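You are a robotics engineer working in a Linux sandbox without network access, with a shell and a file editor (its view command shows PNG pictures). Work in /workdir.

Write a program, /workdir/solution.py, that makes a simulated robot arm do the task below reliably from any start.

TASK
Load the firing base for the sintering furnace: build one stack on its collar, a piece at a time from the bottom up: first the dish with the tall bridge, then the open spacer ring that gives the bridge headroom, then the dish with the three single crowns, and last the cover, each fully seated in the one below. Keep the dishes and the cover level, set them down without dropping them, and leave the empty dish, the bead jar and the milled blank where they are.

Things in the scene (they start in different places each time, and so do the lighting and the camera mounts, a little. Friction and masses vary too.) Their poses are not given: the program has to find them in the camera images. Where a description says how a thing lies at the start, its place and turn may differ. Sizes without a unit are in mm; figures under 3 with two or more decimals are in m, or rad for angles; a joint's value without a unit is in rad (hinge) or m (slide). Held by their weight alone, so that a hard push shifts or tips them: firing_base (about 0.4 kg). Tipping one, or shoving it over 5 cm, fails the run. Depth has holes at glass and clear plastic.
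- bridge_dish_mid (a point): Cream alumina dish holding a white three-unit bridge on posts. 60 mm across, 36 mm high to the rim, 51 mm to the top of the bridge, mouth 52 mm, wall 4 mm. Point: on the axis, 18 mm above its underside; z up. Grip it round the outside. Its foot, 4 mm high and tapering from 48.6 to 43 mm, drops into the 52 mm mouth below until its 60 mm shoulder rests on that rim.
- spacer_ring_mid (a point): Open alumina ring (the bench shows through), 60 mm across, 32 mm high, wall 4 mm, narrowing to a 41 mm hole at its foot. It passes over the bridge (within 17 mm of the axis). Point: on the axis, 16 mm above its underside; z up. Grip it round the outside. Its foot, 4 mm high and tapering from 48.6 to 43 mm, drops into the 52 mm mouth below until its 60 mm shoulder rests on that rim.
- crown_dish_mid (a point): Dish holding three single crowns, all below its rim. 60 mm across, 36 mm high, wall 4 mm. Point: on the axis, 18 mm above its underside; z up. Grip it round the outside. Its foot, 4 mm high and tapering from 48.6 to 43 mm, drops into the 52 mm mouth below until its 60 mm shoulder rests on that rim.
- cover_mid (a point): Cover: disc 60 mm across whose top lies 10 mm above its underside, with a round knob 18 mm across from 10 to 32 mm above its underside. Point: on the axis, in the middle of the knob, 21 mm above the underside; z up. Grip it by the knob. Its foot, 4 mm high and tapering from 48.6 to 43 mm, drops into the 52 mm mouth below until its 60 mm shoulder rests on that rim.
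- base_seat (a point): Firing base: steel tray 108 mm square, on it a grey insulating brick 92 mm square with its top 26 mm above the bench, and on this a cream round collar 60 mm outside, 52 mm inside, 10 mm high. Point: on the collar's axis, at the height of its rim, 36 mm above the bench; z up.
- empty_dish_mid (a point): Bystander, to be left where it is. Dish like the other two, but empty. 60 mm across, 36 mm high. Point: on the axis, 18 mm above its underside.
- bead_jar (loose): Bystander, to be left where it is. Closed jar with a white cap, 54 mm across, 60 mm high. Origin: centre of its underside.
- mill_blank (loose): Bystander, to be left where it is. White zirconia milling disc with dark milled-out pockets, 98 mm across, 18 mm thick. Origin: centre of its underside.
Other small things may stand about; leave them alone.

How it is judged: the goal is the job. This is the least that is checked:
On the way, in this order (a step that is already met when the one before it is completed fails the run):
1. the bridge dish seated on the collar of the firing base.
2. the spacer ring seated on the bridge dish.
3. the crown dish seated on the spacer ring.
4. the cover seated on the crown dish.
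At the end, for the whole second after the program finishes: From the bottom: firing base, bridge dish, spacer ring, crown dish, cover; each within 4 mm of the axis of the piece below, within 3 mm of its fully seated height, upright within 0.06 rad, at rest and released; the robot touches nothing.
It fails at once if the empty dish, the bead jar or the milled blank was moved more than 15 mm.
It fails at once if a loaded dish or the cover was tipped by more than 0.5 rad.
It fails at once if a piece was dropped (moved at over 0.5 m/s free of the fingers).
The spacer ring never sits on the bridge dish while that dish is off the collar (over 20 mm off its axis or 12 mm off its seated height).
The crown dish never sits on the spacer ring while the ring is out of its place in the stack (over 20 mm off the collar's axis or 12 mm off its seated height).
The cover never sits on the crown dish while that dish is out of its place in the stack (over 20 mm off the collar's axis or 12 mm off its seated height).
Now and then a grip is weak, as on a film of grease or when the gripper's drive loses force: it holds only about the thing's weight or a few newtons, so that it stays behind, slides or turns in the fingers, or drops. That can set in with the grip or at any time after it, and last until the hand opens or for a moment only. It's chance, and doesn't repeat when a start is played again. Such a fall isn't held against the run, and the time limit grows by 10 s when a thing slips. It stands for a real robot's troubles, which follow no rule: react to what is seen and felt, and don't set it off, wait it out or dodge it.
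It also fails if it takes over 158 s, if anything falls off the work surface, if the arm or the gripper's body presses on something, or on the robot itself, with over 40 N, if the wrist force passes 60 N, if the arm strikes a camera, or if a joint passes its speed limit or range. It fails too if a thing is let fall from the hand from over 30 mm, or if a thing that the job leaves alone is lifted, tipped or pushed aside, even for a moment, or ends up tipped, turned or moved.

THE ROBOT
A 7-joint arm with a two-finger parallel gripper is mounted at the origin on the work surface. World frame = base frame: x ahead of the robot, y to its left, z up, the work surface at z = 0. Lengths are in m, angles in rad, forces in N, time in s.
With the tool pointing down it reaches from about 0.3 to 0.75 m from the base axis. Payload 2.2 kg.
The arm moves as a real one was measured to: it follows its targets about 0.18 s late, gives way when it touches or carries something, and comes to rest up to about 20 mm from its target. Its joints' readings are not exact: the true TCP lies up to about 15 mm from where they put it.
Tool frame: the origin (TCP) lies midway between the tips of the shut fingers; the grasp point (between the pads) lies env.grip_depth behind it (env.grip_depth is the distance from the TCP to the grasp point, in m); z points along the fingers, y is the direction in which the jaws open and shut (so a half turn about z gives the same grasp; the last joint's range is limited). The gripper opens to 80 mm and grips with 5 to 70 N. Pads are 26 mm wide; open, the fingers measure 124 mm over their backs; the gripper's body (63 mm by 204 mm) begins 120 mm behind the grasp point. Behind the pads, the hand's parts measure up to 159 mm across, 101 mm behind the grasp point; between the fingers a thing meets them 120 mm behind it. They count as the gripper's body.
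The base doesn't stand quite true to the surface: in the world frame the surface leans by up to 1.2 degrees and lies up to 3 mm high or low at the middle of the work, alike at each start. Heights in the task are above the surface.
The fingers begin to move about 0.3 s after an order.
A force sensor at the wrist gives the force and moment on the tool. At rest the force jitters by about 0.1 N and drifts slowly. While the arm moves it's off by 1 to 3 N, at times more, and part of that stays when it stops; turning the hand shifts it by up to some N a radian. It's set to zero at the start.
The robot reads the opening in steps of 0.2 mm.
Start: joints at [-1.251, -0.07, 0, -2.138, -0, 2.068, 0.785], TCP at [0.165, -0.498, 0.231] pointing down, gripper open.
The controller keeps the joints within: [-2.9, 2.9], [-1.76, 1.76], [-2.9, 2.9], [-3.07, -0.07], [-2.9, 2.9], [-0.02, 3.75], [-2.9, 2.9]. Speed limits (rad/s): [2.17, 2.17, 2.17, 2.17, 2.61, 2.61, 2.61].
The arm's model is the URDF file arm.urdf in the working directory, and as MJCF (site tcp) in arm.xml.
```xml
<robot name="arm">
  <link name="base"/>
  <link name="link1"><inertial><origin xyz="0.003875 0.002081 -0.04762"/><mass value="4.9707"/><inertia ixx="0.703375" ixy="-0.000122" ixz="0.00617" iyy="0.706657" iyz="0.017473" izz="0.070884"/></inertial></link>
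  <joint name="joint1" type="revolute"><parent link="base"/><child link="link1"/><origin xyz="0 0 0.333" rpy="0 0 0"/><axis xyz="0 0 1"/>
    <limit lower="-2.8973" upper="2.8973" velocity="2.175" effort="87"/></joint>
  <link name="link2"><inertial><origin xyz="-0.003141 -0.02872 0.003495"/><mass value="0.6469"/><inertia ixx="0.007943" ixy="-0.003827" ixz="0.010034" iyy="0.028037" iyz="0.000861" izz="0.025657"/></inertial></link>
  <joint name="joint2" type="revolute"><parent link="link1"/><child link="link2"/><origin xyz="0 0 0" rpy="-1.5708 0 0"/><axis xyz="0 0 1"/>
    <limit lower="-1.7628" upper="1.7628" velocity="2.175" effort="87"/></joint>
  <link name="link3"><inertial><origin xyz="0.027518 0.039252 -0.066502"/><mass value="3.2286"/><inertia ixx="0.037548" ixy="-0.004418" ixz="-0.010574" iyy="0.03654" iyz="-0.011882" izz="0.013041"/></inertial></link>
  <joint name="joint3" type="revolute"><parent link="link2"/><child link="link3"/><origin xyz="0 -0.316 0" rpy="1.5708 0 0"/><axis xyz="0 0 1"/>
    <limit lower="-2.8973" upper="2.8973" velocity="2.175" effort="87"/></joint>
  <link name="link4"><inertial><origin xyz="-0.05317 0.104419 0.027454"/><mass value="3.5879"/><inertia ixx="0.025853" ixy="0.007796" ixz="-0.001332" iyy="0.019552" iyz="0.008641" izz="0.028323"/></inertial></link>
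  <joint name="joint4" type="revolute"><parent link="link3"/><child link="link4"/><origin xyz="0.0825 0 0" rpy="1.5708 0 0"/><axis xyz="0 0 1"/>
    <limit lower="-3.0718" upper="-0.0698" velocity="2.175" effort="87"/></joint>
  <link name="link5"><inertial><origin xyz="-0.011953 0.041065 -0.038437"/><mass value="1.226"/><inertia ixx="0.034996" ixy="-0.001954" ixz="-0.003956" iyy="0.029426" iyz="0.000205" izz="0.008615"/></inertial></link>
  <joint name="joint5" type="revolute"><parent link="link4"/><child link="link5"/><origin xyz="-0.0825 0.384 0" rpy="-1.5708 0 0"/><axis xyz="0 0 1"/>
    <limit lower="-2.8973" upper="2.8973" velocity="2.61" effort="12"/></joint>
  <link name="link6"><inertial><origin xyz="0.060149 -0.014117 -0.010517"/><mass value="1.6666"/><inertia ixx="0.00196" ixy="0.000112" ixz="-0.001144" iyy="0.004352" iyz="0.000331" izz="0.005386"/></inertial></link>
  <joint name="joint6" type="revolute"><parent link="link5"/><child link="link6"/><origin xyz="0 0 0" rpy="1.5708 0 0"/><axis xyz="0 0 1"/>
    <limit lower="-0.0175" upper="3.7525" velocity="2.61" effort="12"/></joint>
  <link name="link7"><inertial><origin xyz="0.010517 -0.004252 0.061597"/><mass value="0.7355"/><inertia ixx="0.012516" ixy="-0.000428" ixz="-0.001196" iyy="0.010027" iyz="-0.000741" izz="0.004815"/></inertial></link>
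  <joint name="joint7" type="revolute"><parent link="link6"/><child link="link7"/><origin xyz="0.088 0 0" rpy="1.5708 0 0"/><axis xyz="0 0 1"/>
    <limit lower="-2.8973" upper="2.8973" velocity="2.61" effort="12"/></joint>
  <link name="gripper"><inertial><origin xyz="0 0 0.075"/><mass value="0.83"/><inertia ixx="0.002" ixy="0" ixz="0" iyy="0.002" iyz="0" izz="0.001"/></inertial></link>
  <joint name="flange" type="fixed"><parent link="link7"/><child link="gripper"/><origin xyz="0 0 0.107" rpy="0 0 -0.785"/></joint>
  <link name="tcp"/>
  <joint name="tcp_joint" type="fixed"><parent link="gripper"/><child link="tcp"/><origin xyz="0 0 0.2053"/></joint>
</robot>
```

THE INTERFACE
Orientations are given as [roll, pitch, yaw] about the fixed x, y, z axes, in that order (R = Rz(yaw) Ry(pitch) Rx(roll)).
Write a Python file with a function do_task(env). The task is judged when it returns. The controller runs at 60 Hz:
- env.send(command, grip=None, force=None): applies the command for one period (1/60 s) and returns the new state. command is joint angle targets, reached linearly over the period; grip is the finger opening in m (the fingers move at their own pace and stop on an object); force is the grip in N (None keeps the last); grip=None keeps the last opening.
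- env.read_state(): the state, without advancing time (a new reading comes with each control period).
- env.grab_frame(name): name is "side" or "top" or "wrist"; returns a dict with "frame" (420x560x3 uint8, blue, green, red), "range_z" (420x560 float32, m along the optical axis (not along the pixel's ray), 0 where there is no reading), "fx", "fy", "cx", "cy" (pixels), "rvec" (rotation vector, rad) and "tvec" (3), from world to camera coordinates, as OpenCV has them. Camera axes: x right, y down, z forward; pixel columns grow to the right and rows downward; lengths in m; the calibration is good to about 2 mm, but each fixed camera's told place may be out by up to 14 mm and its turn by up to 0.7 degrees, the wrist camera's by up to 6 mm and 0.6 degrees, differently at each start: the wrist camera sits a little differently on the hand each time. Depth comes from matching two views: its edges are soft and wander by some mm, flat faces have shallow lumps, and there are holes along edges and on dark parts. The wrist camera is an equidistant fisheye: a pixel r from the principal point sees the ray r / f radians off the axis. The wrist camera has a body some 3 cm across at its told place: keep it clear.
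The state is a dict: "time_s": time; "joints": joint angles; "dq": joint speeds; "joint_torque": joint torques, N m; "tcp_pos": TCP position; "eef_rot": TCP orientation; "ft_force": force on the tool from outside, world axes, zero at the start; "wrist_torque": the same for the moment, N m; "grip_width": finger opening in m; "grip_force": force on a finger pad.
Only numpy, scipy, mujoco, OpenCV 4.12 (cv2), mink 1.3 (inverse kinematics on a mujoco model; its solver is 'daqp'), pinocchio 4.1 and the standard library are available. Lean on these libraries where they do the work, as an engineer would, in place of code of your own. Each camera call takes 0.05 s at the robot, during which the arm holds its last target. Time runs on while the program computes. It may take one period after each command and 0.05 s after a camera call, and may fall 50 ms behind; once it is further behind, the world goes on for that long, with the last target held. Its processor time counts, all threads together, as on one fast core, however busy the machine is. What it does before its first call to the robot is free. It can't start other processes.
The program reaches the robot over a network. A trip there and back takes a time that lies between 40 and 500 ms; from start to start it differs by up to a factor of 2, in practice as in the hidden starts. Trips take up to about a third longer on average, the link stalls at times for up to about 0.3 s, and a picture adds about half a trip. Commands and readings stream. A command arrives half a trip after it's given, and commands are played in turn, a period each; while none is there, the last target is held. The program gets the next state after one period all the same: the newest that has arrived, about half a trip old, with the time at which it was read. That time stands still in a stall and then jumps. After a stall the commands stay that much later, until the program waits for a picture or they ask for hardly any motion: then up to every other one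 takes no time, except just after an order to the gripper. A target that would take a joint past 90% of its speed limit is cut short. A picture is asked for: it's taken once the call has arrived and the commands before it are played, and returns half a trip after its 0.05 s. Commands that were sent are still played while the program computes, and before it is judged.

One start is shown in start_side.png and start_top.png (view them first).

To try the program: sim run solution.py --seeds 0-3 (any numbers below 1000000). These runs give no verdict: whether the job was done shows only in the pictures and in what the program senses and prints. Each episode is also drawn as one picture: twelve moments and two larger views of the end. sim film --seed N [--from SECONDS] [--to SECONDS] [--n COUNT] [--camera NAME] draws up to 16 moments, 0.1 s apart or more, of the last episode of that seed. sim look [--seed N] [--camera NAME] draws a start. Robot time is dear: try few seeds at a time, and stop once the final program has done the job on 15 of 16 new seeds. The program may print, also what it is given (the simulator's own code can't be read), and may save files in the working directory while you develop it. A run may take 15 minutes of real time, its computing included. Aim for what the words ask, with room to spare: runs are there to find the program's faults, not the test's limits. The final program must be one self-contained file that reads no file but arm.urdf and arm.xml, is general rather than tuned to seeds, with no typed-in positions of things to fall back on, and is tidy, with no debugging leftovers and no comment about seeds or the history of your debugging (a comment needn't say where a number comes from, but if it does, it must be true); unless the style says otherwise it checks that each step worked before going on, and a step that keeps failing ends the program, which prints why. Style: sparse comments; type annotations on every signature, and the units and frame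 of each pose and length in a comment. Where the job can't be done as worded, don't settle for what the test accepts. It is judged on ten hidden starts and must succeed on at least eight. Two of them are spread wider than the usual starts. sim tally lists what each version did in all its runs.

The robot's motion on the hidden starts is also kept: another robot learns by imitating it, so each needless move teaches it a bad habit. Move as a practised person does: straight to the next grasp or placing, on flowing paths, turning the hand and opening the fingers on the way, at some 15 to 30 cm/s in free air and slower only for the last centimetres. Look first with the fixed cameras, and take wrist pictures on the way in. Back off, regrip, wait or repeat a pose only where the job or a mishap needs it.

View /workdir/start_side.png

View /workdir/start_top.png

```bash
cd /workdir; ls -la; cat arm.xml; sim --help; sim run --help; sim film --help; sim look --help; nproc; python -V
```

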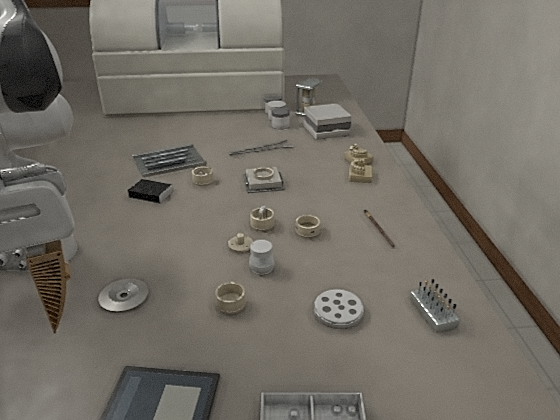

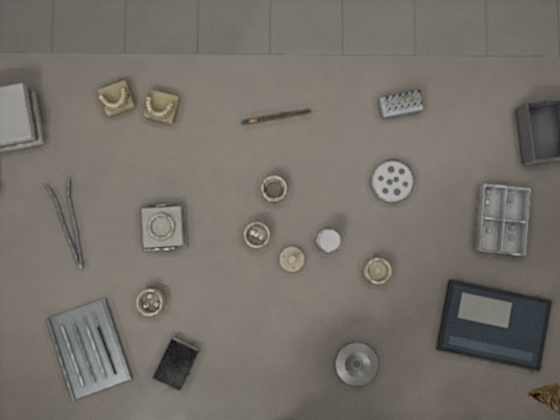

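```text
total 636
drwxr-xr-x  3 agent agent   4096 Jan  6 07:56 .
drwxr-xr-x 23 root  root    4096 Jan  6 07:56 ..
-rw-r--r--  1 agent agent   3568 Jan  1  1970 arm.urdf
-rw-r--r--  1 agent agent   2540 Jan  1  1970 arm.xml
drwxr-xr-x  2 agent agent   4096 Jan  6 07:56 pics
-rw-r--r--  1 agent agent 335370 Jan  1  1970 start_side.png
-rw-r--r--  1 agent agent 292652 Jan  1  1970 start_top.png
<mujoco model="arm">
  <compiler angle="radian" eulerseq="XYZ"/>
  <worldbody>
    <body name="link1" pos="0 0 0.333" euler="0 0 0">
      <joint name="joint1" axis="0 0 1" range="-2.8973 2.8973" armature="0.0347"/>
      <inertial pos="0.003875 0.002081 -0.04762" mass="4.9707" fullinertia="0.703375 0.706657 0.070884 -0.000122 0.00617 0.017473"/>
      <body name="link2" pos="0 0 0" euler="-1.5708 0 0">
        <joint name="joint2" axis="0 0 1" range="-1.7628 1.7628" armature="0.0878"/>
        <inertial pos="-0.003141 -0.02872 0.003495" mass="0.6469" fullinertia="0.007943 0.028037 0.025657 -0.003827 0.010034 0.000861"/>
        <body name="link3" pos="0 -0.316 0" euler="1.5708 0 0">
          <joint name="joint3" axis="0 0 1" range="-2.8973 2.8973" armature="0.0958"/>
          <inertial pos="0.027518 0.039252 -0.066502" mass="3.2286" fullinertia="0.037548 0.03654 0.013041 -0.004418 -0.010574 -0.011882"/>
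          <body name="link4" pos="0.0825 0 0" euler="1.5708 0 0">
            <joint name="joint4" axis="0 0 1" range="-3.0718 -0.0698" armature="0.032"/>
            <inertial pos="-0.05317 0.104419 0.027454" mass="3.5879" fullinertia="0.025853 0.019552 0.028323 0.007796 -0.001332 0.008641"/>
            <body name="link5" pos="-0.0825 0.384 0" euler="-1.5708 0 0">
              <joint name="joint5" axis="0 0 1" range="-2.8973 2.8973" armature="0.0621"/>
              <inertial pos="-0.011953 0.041065 -0.038437" mass="1.226" fullinertia="0.034996 0.029426 0.008615 -0.001954 -0.003956 0.000205"/>
              <body name="link6" pos="0 0 0" euler="1.5708 0 0">
                <joint name="joint6" axis="0 0 1" range="-0.0175 3.7525" armature="0.0664"/>
                <inertial pos="0.060149 -0.014117 -0.010517" mass="1.6666" fullinertia="0.00196 0.004352 0.005386 0.000112 -0.001144 0.000331"/>
                <body name="link7" pos="0.088 0 0" euler="1.5708 0 0">
                  <joint name="joint7" axis="0 0 1" range="-2.8973 2.8973" armature="0.021"/>
                  <inertial pos="0.010517 -0.004252 0.061597" mass="0.7355" fullinertia="0.012516 0.010027 0.004815 -0.000428 -0.001196 -0.000741"/>
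                  <body name="gripper" pos="0 0 0.107" euler="0 0 -0.785">
                    <inertial pos="0 0 0.075" mass="0.83" diaginertia="0.002 0.002 0.001"/>
                    <site name="tcp" pos="0 0 0.2053"/>
                  </body>
                </body>
              </body>
            </body>
          </body>
        </body>
      </body>
    </body>
  </worldbody>
</mujoco>usage: sim [-h] {run,look,film,tally} ...

positional arguments:
  {run,look,film,tally}

options:
  -h, --help            show this help message and exit
usage: sim run [-h] [--seeds SEEDS] [--film] program

positional arguments:
  program

options:
  -h, --help     show this help message and exit
  --seeds SEEDS
  --film
usage: sim film [-h] [--seed SEED] [--from START] [--to STOP] [--n N]
                [--camera CAMERA]

options:
  -h, --help       show this help message and exit
  --seed SEED
  --from START
  --to STOP
  --n N
  --camera CAMERA
usage: sim look [-h] [--seed SEED] [--camera CAMERA]

options:
  -h, --help       show this help message and exit
  --seed SEED
  --camera CAMERA
4
Python 3.13.15
```

```bash
cd /workdir; mkdir -p data; cat > probe.py <<'E'
import numpy as np, pickle, time, os
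def do_task(env):
    s=env.read_state(); print(s, env.grip_depth, [a for a in dir(env) if not a.startswith('_')])
    d={'s':s}
    for n in ['top','side','wrist']:
        d[n]=env.grab_frame(n); print(n, env.read_state()['time_s'], {k:v for k,v in d[n].items() if k not in('frame','range_z')})
    d['top2']=env.grab_frame('top')
    i=len(os.listdir('data'))
    pickle.dump(d,open(f'data/p{i}.pkl','wb'))
E
sim run probe.py --seeds 0-3; ls data pics
```

```text
seed 0: ran (1.78 s)
  peaks (forces smoothed over 0.04 s; joint_speed as a share of its limit): {'wrist_N': 0.07, 'joint_speed': 0.0}
  printed:
    {'time_s': 0.0, 'joints': array([-1.25100452e+00, -6.96145467e-02,  8.09363542e-06, -2.14016566e+00,
           -5.31403914e-08,  2.06772300e+00,  7.85008071e-01]), 'dq': array([-9.86920519e-04, -3.28690309e-04, -5.43944970e-04,  6.16061791e-05,
            5.05161154e-04,  2.16804120e-03,  4.34798678e-04]), 'joint_torque': array([  0.26400979, -27.84913541,   0.27275333,  23.0432416 ,
             0.56590835,   2.50666234,   0.04630378]), 'tcp_pos': array([ 0.16473574, -0.49743982,  0.22981904]), 'eef_rot': array([ 3.14159202e+00,  2.82811354e-03, -1.25100449e+00]), 'ft_force': array([0., 0., 0.]), 'wrist_torque': array([-0.00184689, -0.00119464, -0.00277802]), 'grip_force': 0.0, 'grip_width': 0.080522} 0.0189 ['IKError', 'grab_frame', 'grip_depth', 'read_state', 'send']
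    top 0.1 {'fx': 491.3690165882897, 'fy': 491.3690165882897, 'cx': 282.3188974755822, 'cy': 215.13167058192062, 'rvec': array([ 2.18108267, -2.20983648,  0.05242849]), 'tvec': array([0.00781624, 0.55236462, 1.17251652])}
    side 0.2083 {'fx': 486.7468556668462, 'fy': 486.7468556668462, 'cx': 280.93433164357, 'cy': 211.24522016052921, 'rvec': array([ 2.12398068, -0.09563167,  0.03701765]), 'tvec': array([-0.54245612,  0.07667393,  1.13043816])}
    wrist 0.3583 {'fx': 352.1072050554771, 'fy': 352.1072050554771, 'cx': 280.7227791898484, 'cy': 208.16294711329718, 'rvec': array([-0.49051785,  3.04312026,  0.36429399]), 'tvec': array([0.0131888 , 0.47840135, 0.54299723])}
seed 1: ran (1.76 s)
  peaks (forces smoothed over 0.04 s; joint_speed as a share of its limit): {'wrist_N': 0.07, 'joint_speed': 0.0}
  printed:
    {'time_s': 0.0, 'joints': array([-1.25099938e+00, -6.96098400e-02,  9.31404767e-07, -2.14017077e+00,
            1.39763998e-06,  2.06773658e+00,  7.84997920e-01]), 'dq': array([-8.28464473e-04,  7.37313140e-05,  1.52342191e-03,  9.99024378e-04,
            6.41180892e-04,  1.34553062e-03,  7.45242955e-04]), 'joint_torque': array([  0.2711739 , -27.79582769,   0.2983803 ,  23.10669848,
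             0.6133942 ,   2.52713624,   0.04546913]), 'tcp_pos': array([ 0.16473561, -0.49744154,  0.22981539]), 'eef_rot': array([-3.14159149e+00,  2.82434797e-03, -1.25099704e+00]), 'ft_force': array([0., 0., 0.]), 'wrist_torque': array([ 0.00274137, -0.00627214,  0.00185568]), 'grip_force': 0.0, 'grip_width': 0.080522} 0.0189 ['IKError', 'grab_frame', 'grip_depth', 'read_state', 'send']
    top 0.1 {'fx': 491.3690165882897, 'fy': 491.3690165882897, 'cx': 282.3188974755822, 'cy': 215.13167058192062, 'rvec': array([ 2.16353963, -2.20797734,  0.05436796]), 'tvec': array([0.03507157, 0.53807889, 1.18310035])}
    side 0.2083 {'fx': 486.7468556668462, 'fy': 486.7468556668462, 'cx': 280.93433164357, 'cy': 211.24522016052921, 'rvec': array([ 2.13931345, -0.13630828,  0.0185468 ]), 'tvec': array([-0.54137811,  0.09636596,  1.12711582])}
    wrist 0.325 {'fx': 352.1072050554771, 'fy': 352.1072050554771, 'cx': 280.7227791898484, 'cy': 208.16294711329718, 'rvec': array([-0.49051785,  3.04312026,  0.36429399]), 'tvec': array([0.01318988, 0.47840357, 0.542989  ])}
seed 2: ran (1.75 s)
  peaks (forces smoothed over 0.04 s; joint_speed as a share of its limit): {'wrist_N': 0.07, 'joint_speed': 0.0}
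  printed:
    {'time_s': 0.0, 'joints': array([-1.25099247e+00, -6.96096643e-02,  4.23449796e-06, -2.14016614e+00,
           -4.18991012e-06,  2.06774070e+00,  7.85001343e-01]), 'dq': array([ 0.00077216,  0.00050607,  0.00100285, -0.00072837,  0.00050741,
            0.00079263,  0.00041029]), 'joint_torque': array([ 2.63048103e-01, -2.78447581e+01,  2.18707686e-01,  2.30426601e+01,
            5.80512574e-01,  2.51028026e+00, -1.13569489e-02]), 'tcp_pos': array([ 0.16474045, -0.49744335,  0.2298178 ]), 'eef_rot': array([ 3.14158868e+00,  2.81577038e-03, -1.25098759e+00]), 'ft_force': array([0., 0., 0.]), 'wrist_torque': array([ 0.00069041,  0.00360189, -0.00196172]), 'grip_force': 0.0, 'grip_width': 0.080522} 0.0189 ['IKError', 'grab_frame', 'grip_depth', 'read_state', 'send']
    top 0.0917 {'fx': 491.3690165882897, 'fy': 491.3690165882897, 'cx': 282.3188974755822, 'cy': 215.13167058192062, 'rvec': array([ 2.21635227, -2.18516196,  0.08598704]), 'tvec': array([-0.00524246,  0.55666718,  1.19712055])}
    side 0.2083 {'fx': 486.7468556668462, 'fy': 486.7468556668462, 'cx': 280.93433164357, 'cy': 211.24522016052921, 'rvec': array([ 2.16093473, -0.10383921,  0.05848987]), 'tvec': array([-0.56095557,  0.07719238,  1.125205  ])}
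    wrist 0.325 {'fx': 352.1072050554771, 'fy': 352.1072050554771, 'cx': 280.7227791898484, 'cy': 208.16294711329718, 'rvec': array([-0.49051785,  3.04312026,  0.36429399]), 'tvec': array([0.01318845, 0.47841494, 0.54298315])}
seed 3: ran (1.82 s)
  peaks (forces smoothed over 0.04 s; joint_speed as a share of its limit): {'wrist_N': 0.07, 'joint_speed': 0.0}
  printed:
    {'time_s': 0.0, 'joints': array([-1.25099745e+00, -6.96105883e-02, -8.95037745e-07, -2.14016672e+00,
            8.30978654e-06,  2.06773388e+00,  7.85002962e-01]), 'dq': array([ 2.06536225e-04,  7.19933563e-04,  1.39629644e-04, -4.76074083e-04,
           -1.75663741e-05, -1.36298298e-04,  2.68977086e-04]), 'joint_torque': array([  0.31716934, -27.82199389,   0.24653906,  22.99397671,
             0.57912667,   2.5412214 ,   0.05659468]), 'tcp_pos': array([ 0.1647375 , -0.49744191,  0.22981742]), 'eef_rot': array([-3.14158531e+00,  2.82225629e-03, -1.25100527e+00]), 'ft_force': array([0., 0., 0.]), 'wrist_torque': array([-0.0018245 , -0.00253639, -0.00387858]), 'grip_force': 0.0, 'grip_width': 0.080522} 0.0189 ['IKError', 'grab_frame', 'grip_depth', 'read_state', 'send']
    top 0.1083 {'fx': 491.3690165882897, 'fy': 491.3690165882897, 'cx': 282.3188974755822, 'cy': 215.13167058192062, 'rvec': array([ 2.22999156, -2.17814961,  0.01779657]), 'tvec': array([0.00826387, 0.52826234, 1.213558  ])}
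    side 0.2333 {'fx': 486.7468556668462, 'fy': 486.7468556668462, 'cx': 280.93433164357, 'cy': 211.24522016052921, 'rvec': array([ 2.13917074, -0.10410987,  0.05417542]), 'tvec': array([-0.53694721,  0.07871076,  1.10057275])}
    wrist 0.3667 {'fx': 352.1072050554771, 'fy': 352.1072050554771, 'cx': 280.7227791898484, 'cy': 208.16294711329718, 'rvec': array([-0.49051779,  3.04312026,  0.36429413]), 'tvec': array([0.01318843, 0.47840623, 0.54299291])}
4 run
data:
p0.pkl
p1.pkl
p2.pkl
p3.pkl

pics:
```

```bash
cd /workdir; cat > v.py <<'E'
import pickle,cv2,numpy as np
from scipy.spatial.transform import Rotation as Ro
rows=[]
for i in range(4):
    d=pickle.load(open(f'data/p{i}.pkl','rb'))
    f=d['top'];R=cv2.Rodrigues(f['rvec'])[0];t=f['tvec']
    v,u=np.mgrid[:420,:560];z=f['range_z']
    P=(np.dstack([(u-f['cx'])/f['fx']*z,(v-f['cy'])/f['fy']*z,z])-t)@R
    h=np.clip((P[...,2]+.02)/.09,0,1);h[z==0]=0
    c=cv2.applyColorMap((h*255).astype('u1'),cv2.COLORMAP_TURBO)
    rows.append(np.hstack([f['frame'],c,d['side']['frame']]))
    for n in ['top','side','wrist']:
        R=cv2.Rodrigues(d[n]['rvec'])[0];print(n,-R.T@d[n]['tvec'])
    s=d['s'];Rt=Ro.from_euler('xyz',s['eef_rot']).as_matrix()
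    print(Rt.T@(-R.T@d['wrist']['tvec']-s['tcp_pos']),'\n',Rt.T@R.T)
cv2.imwrite('a.png',np.vstack(rows))
w=d['wrist'];c=cv2.applyColorMap((np.clip(w['range_z']/.5,0,1)*255).astype('u1'),cv2.COLORMAP_TURBO)
cv2.imwrite('b.png',np.hstack([w['frame'],c]))
E
python v.py
```

View /workdir/a.png

View /workdir/b.png

```text
top [0.49723868 0.00920885 1.2265893 ]
side [ 0.45087261 -0.9314271   0.65948884]
wrist [ 0.19882353 -0.55888279  0.41473725]
[ 0.06851929 -0.01304421 -0.18511385] 
 [[-1.72698685e-04 -9.72409293e-01 -2.33281242e-01]
 [ 9.99999982e-01 -1.48470223e-04 -1.21419356e-04]
 [ 8.34339922e-05 -2.33281259e-01  9.72409300e-01]]
top [0.48515186 0.02550572 1.22759137]
side [ 0.47023974 -0.94072127  0.69327785]
wrist [ 0.1988255  -0.55888858  0.41472577]
[ 0.06852459 -0.01303859 -0.1851017 ] 
 [[-1.90331652e-04 -9.72407798e-01 -2.33287458e-01]
 [ 9.99999977e-01 -1.62965216e-04 -1.36582572e-04]
 [ 9.47962168e-05 -2.33287479e-01  9.72407807e-01]]
top [ 4.93716948e-01 -1.10671039e-03  1.19841775e+00]
side [ 0.47144174 -0.96293282  0.65462282]
wrist [ 0.19882272 -0.5588791   0.41474266]
[ 0.06851699 -0.01304408 -0.18511814] 
 [[-1.73430519e-04 -9.72410680e-01 -2.33275457e-01]
 [ 9.99999981e-01 -1.47322581e-04 -1.29342644e-04]
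 [ 9.14074264e-05 -2.33275475e-01  9.72410687e-01]]
top [0.46651822 0.01242953 1.21354505]
side [ 0.47143973 -0.94949353  0.67005473]
wrist [ 0.19882382 -0.55887896  0.41473414]
[ 0.06851642 -0.01304565 -0.18511299] 
 [[-1.80882627e-04 -9.72409801e-01 -2.33279118e-01]
 [ 9.99999980e-01 -1.54983800e-04 -1.29350872e-04]
 [ 8.96275712e-05 -2.33279137e-01  9.72409809e-01]]
```

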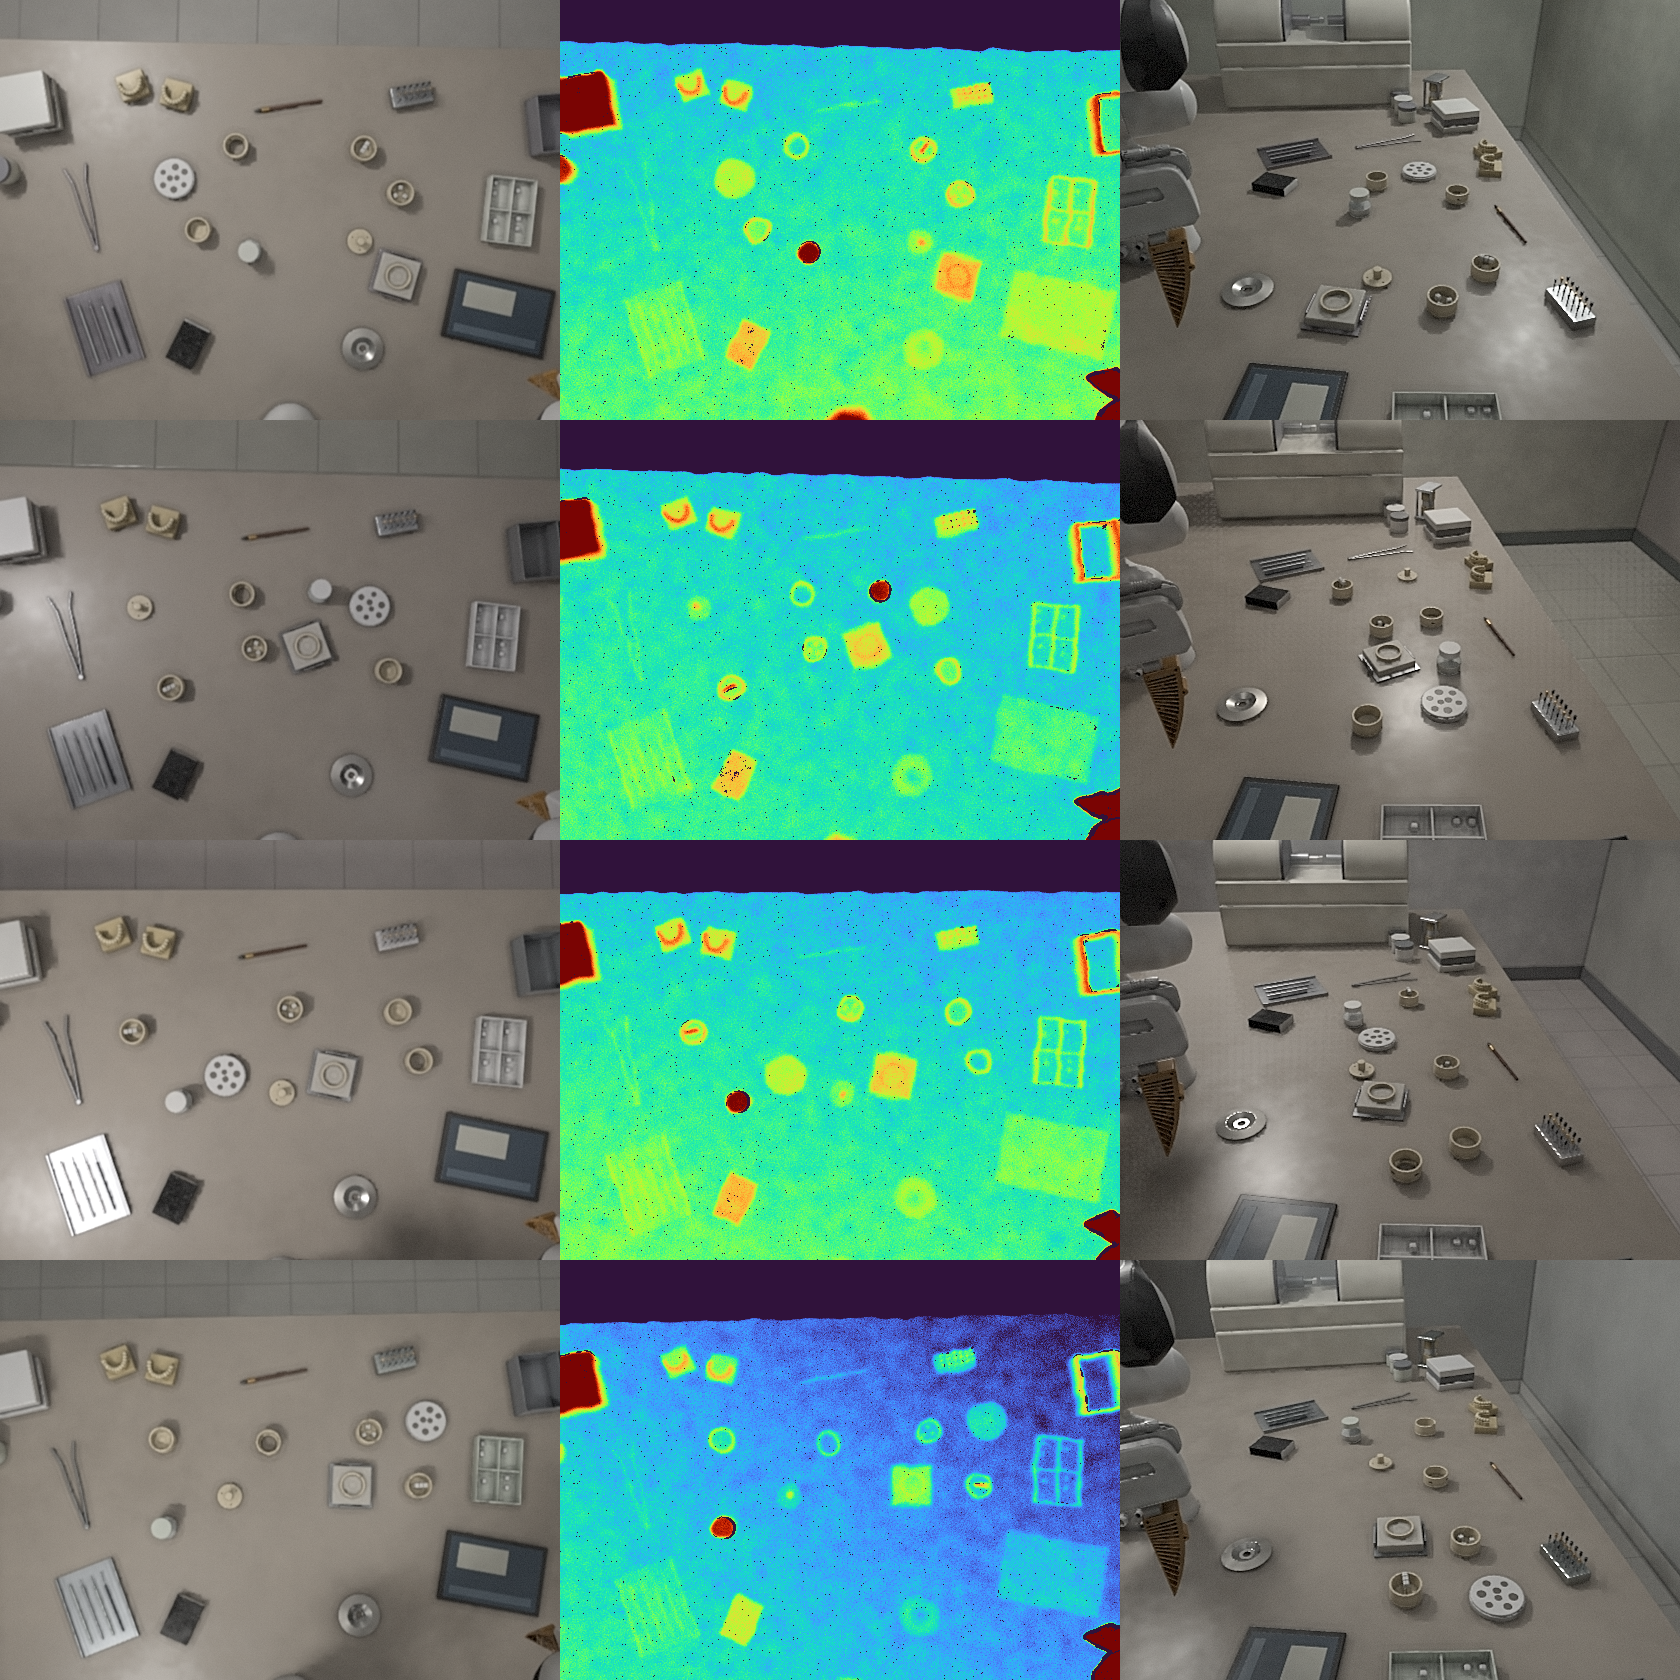

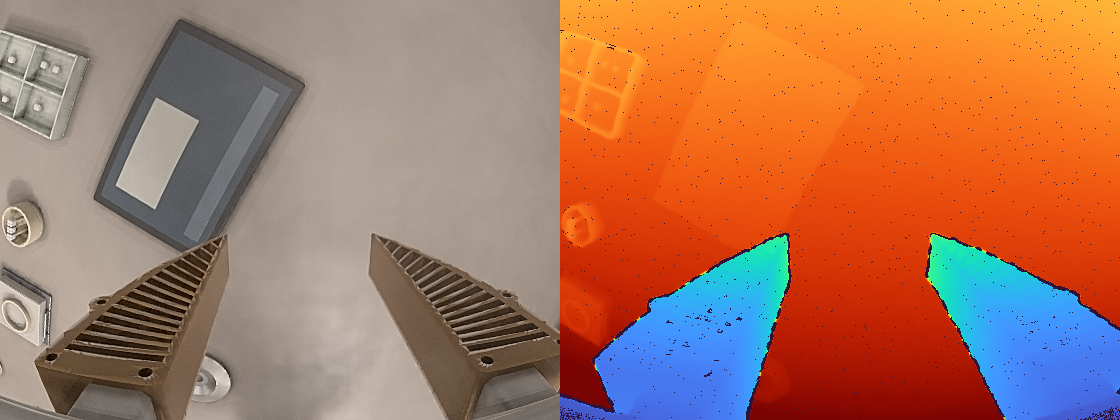

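```bash
cd /workdir; cat > v.py <<'E'
import pickle,cv2,numpy as np
rows=[];W=[]
for i in range(4):
    d=pickle.load(open(f'data/p{i}.pkl','rb'))
    f=d['top'];R=cv2.Rodrigues(f['rvec'])[0];t=f['tvec']
    v,u=np.mgrid[:420,:560];z=f['range_z']
    P=(np.dstack([(u-f['cx'])/f['fx']*z,(v-f['cy'])/f['fy']*z,z])-t)@R
    m=(z>0)&(abs(P[...,2])<.04)&(P[...,0]<.8)&(abs(P[...,1])<.45)
    for k in (.02,.008,.005,.004,.004):
        A=np.c_[P[m][:,:2],np.ones(m.sum())];c=np.linalg.lstsq(A,P[m][:,2],rcond=None)[0]
        h=P[...,2]-P[...,:2]@c[:2]-c[2];m=(z>0)&(abs(h)<k)&(P[...,0]<.8)&(abs(P[...,1])<.45)
    print(c,h[m].std(),np.std((z-d['top2']['range_z'])[m&(d['top2']['range_z']>0)]))
    n,l,st,ce=cv2.connectedComponentsWithStats(((h>.008)&(z>0)).astype('u1'))
    row=[]
    for j in range(1,n):
        x,y=ce[j].round().astype(int)
        if st[j,4]>100 and 100<x<470 and 120<y<300 and len(row)<8:
            a=f['frame'][y-24:y+24,x-24:x+24];b=cv2.applyColorMap((np.clip((h[y-24:y+24,x-24:x+24]+.005)/.06,0,1)*255).astype('u1'),cv2.COLORMAP_TURBO)
            row.append(cv2.resize(np.vstack([a,b]),None,fx=4,fy=4,interpolation=0))
    while len(row)<8: row.append(row[0]*0)
    rows.append(np.hstack(row))
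    W.append(cv2.resize(d['wrist']['frame'][200:340,140:460],None,fx=3,fy=3,interpolation=cv2.INTER_CUBIC))
cv2.imwrite('a.png',np.vstack(rows))
cv2.imwrite('b.png',np.vstack([np.hstack(W[:2]),np.hstack(W[2:])]))
E
python v.py
```

View /workdir/a.png

View /workdir/b.png

```text
[-0.01577611 -0.00371902  0.01995865] 0.002014241940929431 0.0031906667
[-0.00925422  0.00702543  0.01312787] 0.0020104751283799432 0.0031969429
[-0.01666974  0.00608055  0.01856054] 0.0019855582032282967 0.0030895246
[-0.01661124  0.01455731  0.00610128] 0.002014836944480429 0.003198198
```

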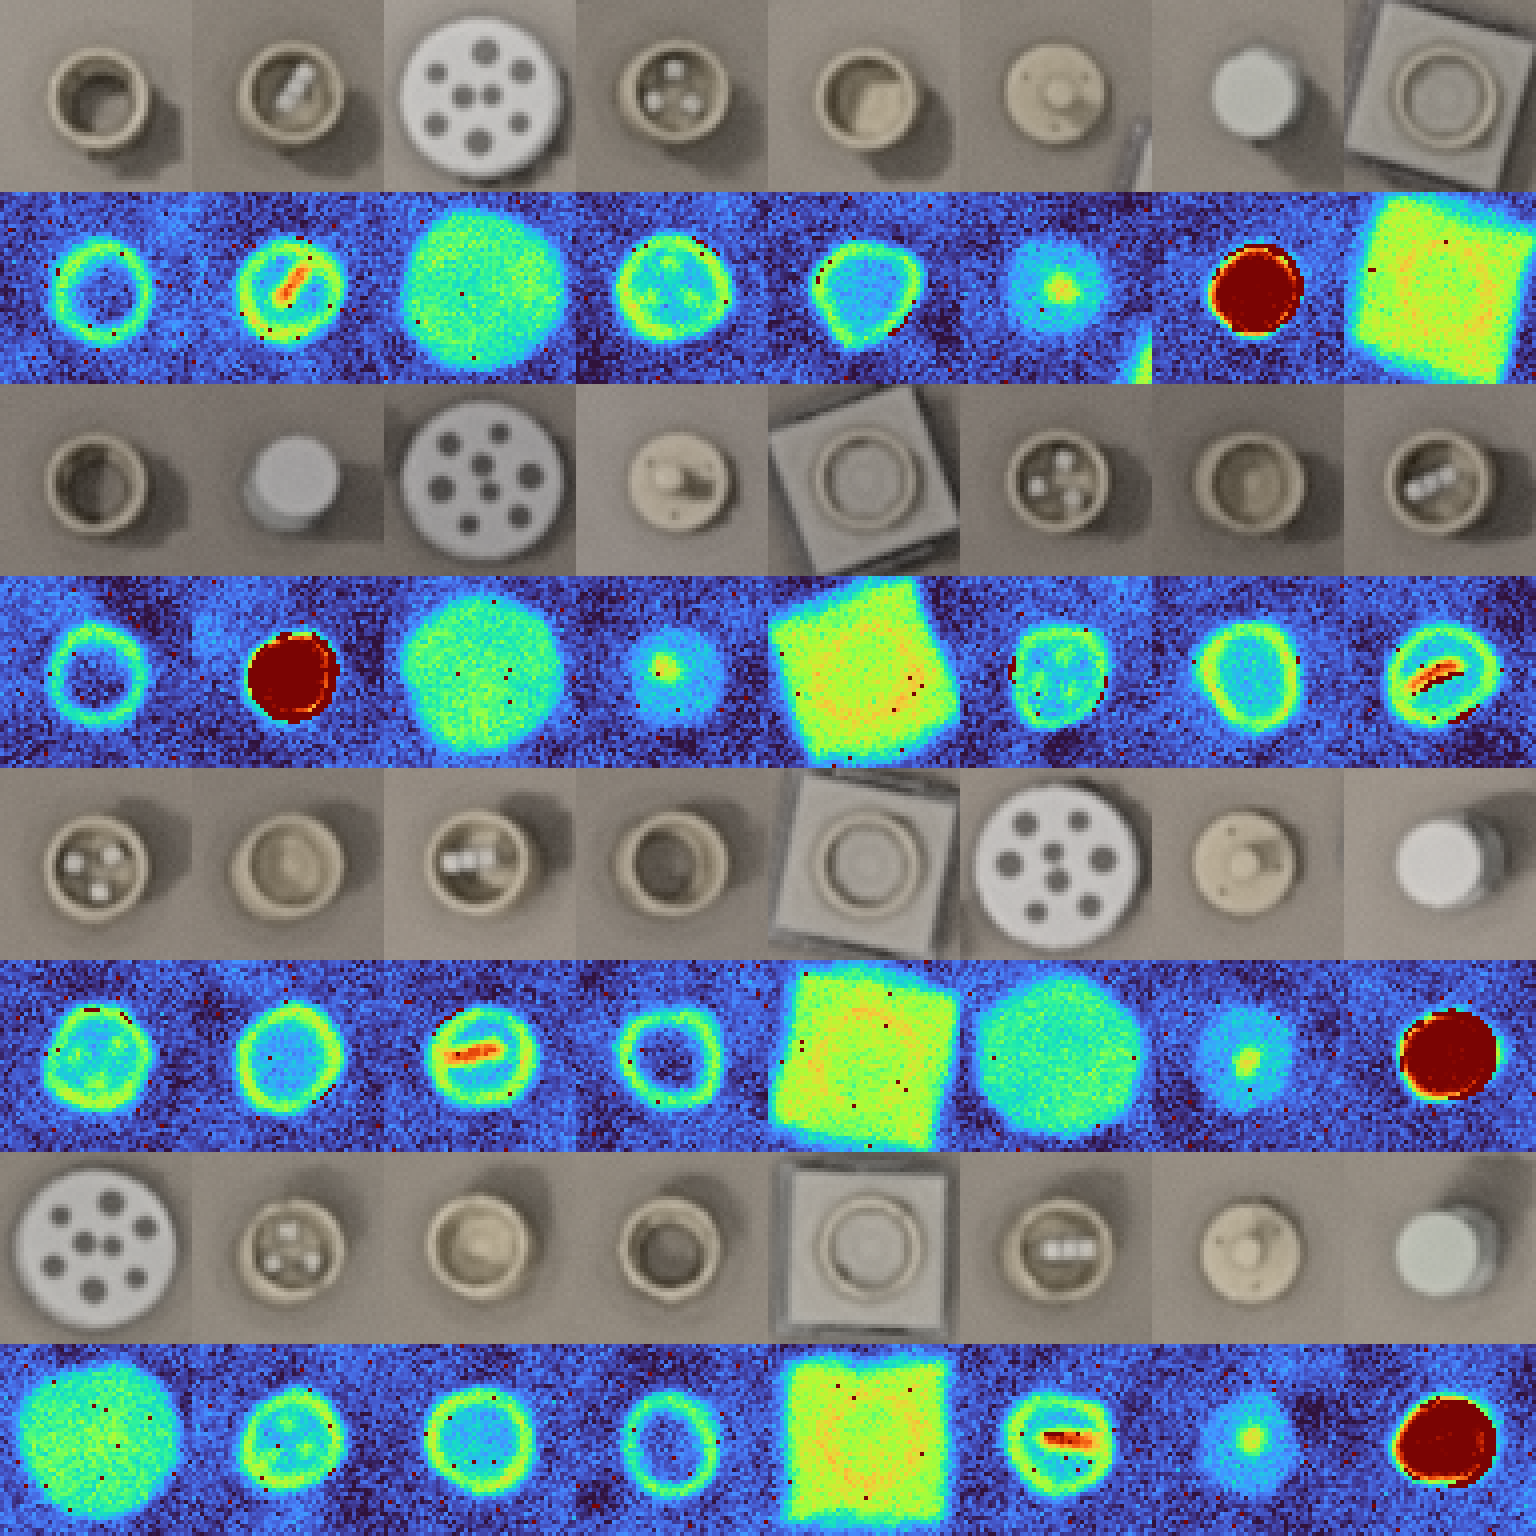

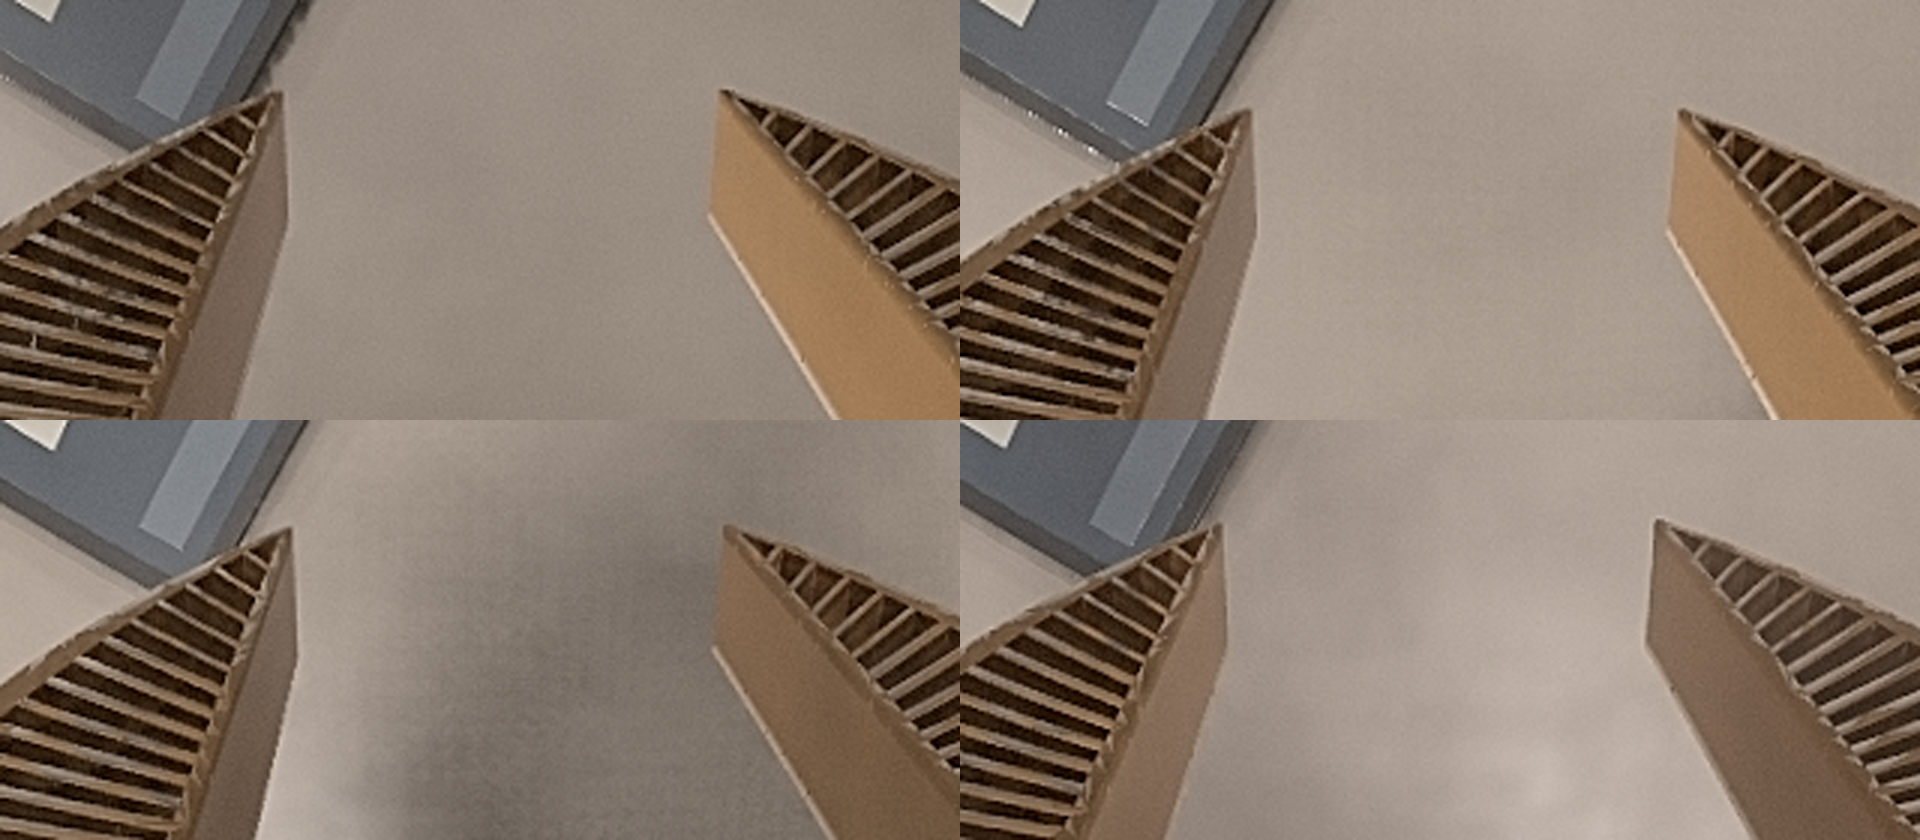

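```bash
cd /workdir; cat > surv.py <<'E'
import numpy as np, cv2
CELL=0.002
GX=np.arange(0.16,0.86,CELL); GY=np.arange(-0.56,0.56,CELL)
def survey(f):
    R=cv2.Rodrigues(f['rvec'])[0];t=f['tvec']
    z=f['range_z'];z=np.where(z>0,z,cv2.medianBlur(z,5))
    v,u=np.mgrid[:420,:560]
    P=(np.dstack([(u-f['cx'])/f['fx']*z,(v-f['cy'])/f['fy']*z,z])-t)@R
    S=P[::4,::4].reshape(-1,3);S=S[(abs(S[:,2])<.06)&(np.hypot(S[:,0]-.5,S[:,1])<.4)]
    A=np.c_[S[:,:2],np.ones(len(S))];c=np.array([0,0,np.median(S[:,2])])
    for k in (.02,.01,.006,.004,.004):
        m=abs(S[:,2]-A@c)<k;c=np.linalg.lstsq(A[m],S[m,2],rcond=None)[0]
    h=(P[...,2]-P[...,:2]@c[:2]-c[2]).astype('f4')
    X,Y=np.meshgrid(GX,GY,indexing='ij')
    Q=np.dstack([X,Y,c[0]*X+c[1]*Y+c[2]+.028])@R.T+t
    mu=(Q[...,0]/Q[...,2]*f['fx']+f['cx']).astype('f4');mv=(Q[...,1]/Q[...,2]*f['fy']+f['cy']).astype('f4')
    H=cv2.remap(h,mu,mv,1)*1000;C=cv2.remap(f['frame'],mu,mv,1).astype('f4')
    W=(C[...,2]-C[...,0])/(C.sum(2)+1)*100
    r=np.hypot(*np.mgrid[-25:26,-25:26])*2
    def mean(I,a,b):
        k=((r>=a)&(r<b)).astype('f4');return cv2.filter2D(I,-1,k/k.sum())
    H=np.clip(H,-10,70)
    def ssd(a,b,v): return mean((H-v)**2,a,b)
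    cup=np.sqrt((ssd(23,29,22)+ssd(36,41,1))/2)
    cov=np.sqrt((ssd(0,6,27)+ssd(15,26,10)+ssd(35,40,1))/3)
    base=np.sqrt((ssd(0,20,26)+ssd(24,30,31)+ssd(35,43,26))/3)
    out={}
    for n,s,k in(('cup',cup,6),('cover',cov,3),('base',base,3)):
        s=s.copy();out[n]=[]
        for _ in range(k):
            i,j=np.unravel_index(s.argmin(),s.shape)
            Hc=H[i-25:i+26,j-25:j+26];Wc=W[i-25:i+26,j-25:j+26];Cc=C[i-25:i+26,j-25:j+26].mean(2)
            if Hc.shape==r.shape:
              out[n].append((GX[i],GY[j],s[i,j],Hc[r<15].mean()-np.median(Hc[(r>38)&(r<50)]),np.percentile(Hc[r<15],90),Wc[(r>24)&(r<30)].mean(),np.median(Wc[(r>36)&(r<44)]),Wc[r<15].mean(),np.percentile(Wc[r<18],10)))
            cv2.circle(s,(int(j),int(i)),25,99,-1)
    return out
if __name__=='__main__':
    import pickle,time
    np.set_printoptions(precision=3,suppress=True,linewidth=150)
    for i in range(4):
        d=pickle.load(open(f'data/p{i}.pkl','rb'));t=time.process_time();o=survey(d['top']);print(time.process_time()-t)
        for k,v in o.items(): print(k);print(np.array(v))
E
python surv.py
```

```text
0.5373103349999999
cup
[[ 0.694  0.136  2.919  0.899  4.484  6.248  4.358  6.268  4.7  ]
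 [ 0.692 -0.172  3.166 22.355 39.129  6.61   5.172  4.778  1.789]
 [ 0.586 -0.262  3.422 14.703 19.767  6.444  5.     5.513  3.146]
 [ 0.488  0.226  3.936  9.692 10.802  5.975  4.557  7.432  6.504]
 [ 0.498 -0.492  8.401  1.81   6.92   2.143  2.513  1.6    1.376]
 [ 0.608 -0.504  9.047  1.681  6.684  1.808  2.35   1.572  1.356]]
cover
[[ 0.468 -0.17   2.457 19.548 28.8    6.119  4.57   6.8    6.104]]
base
[[ 0.388 -0.258  2.134  1.282 27.612  4.638  2.837  3.041  2.874]]
0.538802327
cup
[[ 0.426  0.268  3.168 25.416 42.088  6.641  4.438  4.625  1.632]
 [ 0.474 -0.256  3.885 10.627 14.164  6.115  5.109  7.845  7.056]
 [ 0.522  0.07   4.246 14.098 19.583  6.002  4.673  5.56   3.099]
 [ 0.656  0.104  4.591  0.853  3.343  5.474  4.585  6.528  4.915]
 [ 0.51  -0.482  9.109  0.701  6.328  0.913  1.505  0.458  0.265]
 [ 0.612 -0.202  9.173 13.875 22.883  0.985  1.484  0.766  0.427]]
cover
[[ 0.62   0.356  2.514 17.981 26.571  4.948  3.448  6.163  5.306]
 [ 0.622 -0.47   6.612 11.937 21.534  2.281  4.068  1.156  0.417]]
base
[[ 0.53  -0.058  2.212  2.213 27.819  4.482  2.582  2.703  2.582]]
0.4561483129999999
cup
[[ 0.664 -0.02   3.077 14.973 19.974  6.292  5.222  5.748  3.263]
 [ 0.652 -0.274  3.3    8.405 10.419  6.469  5.158  7.882  7.198]
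 [ 0.612  0.354  3.352 24.753 41.976  6.684  4.924  5.247  2.2  ]
 [ 0.534 -0.322  3.44  -0.599  3.607  5.981  4.885  6.402  5.682]
 [ 0.61  -0.494  8.44   4.197  8.236  1.336  1.806  1.116  0.985]
 [ 0.494  0.122  9.224 10.114 20.565  1.236  1.803  1.31   0.859]]
cover
[[ 0.462  0.     2.275 16.396 26.743  6.241  4.726  6.906  6.236]]
base
[[ 0.502 -0.118  2.529  0.892 27.266  4.442  2.887  2.95   2.808]
 [ 0.226  0.252  7.225  6.808 26.645  1.137  2.511  1.153  0.699]]
0.4811913269999999
cup
[[ 0.642 -0.188  3.013 14.197 19.967  6.003  4.955  5.524  3.531]
 [ 0.63   0.316  3.09  10.38  13.199  6.759  5.373  7.511  6.986]
 [ 0.506 -0.304  3.143 25.574 45.332  6.457  4.932  4.832  2.079]
 [ 0.616  0.056  4.369  2.233  4.828  6.237  4.935  6.041  5.347]
 [ 0.6   -0.478  9.264  2.322  7.261  1.851  2.801  1.418  1.288]
 [ 0.67  -0.312  9.607 13.027 21.765  1.149  1.709  1.329  0.75 ]]
cover
[[ 0.494  0.152  2.492 16.85  27.849  6.063  4.615  6.758  6.142]
 [ 0.544 -0.5    6.177  8.71  20.146  1.478  1.495  1.604  1.358]]
base
[[ 0.512 -0.144  2.039  1.155 28.719  4.496  2.808  2.87   2.714]
 [ 0.664 -0.33   9.446  5.757 23.335  1.492  0.935  1.448  0.921]]
```

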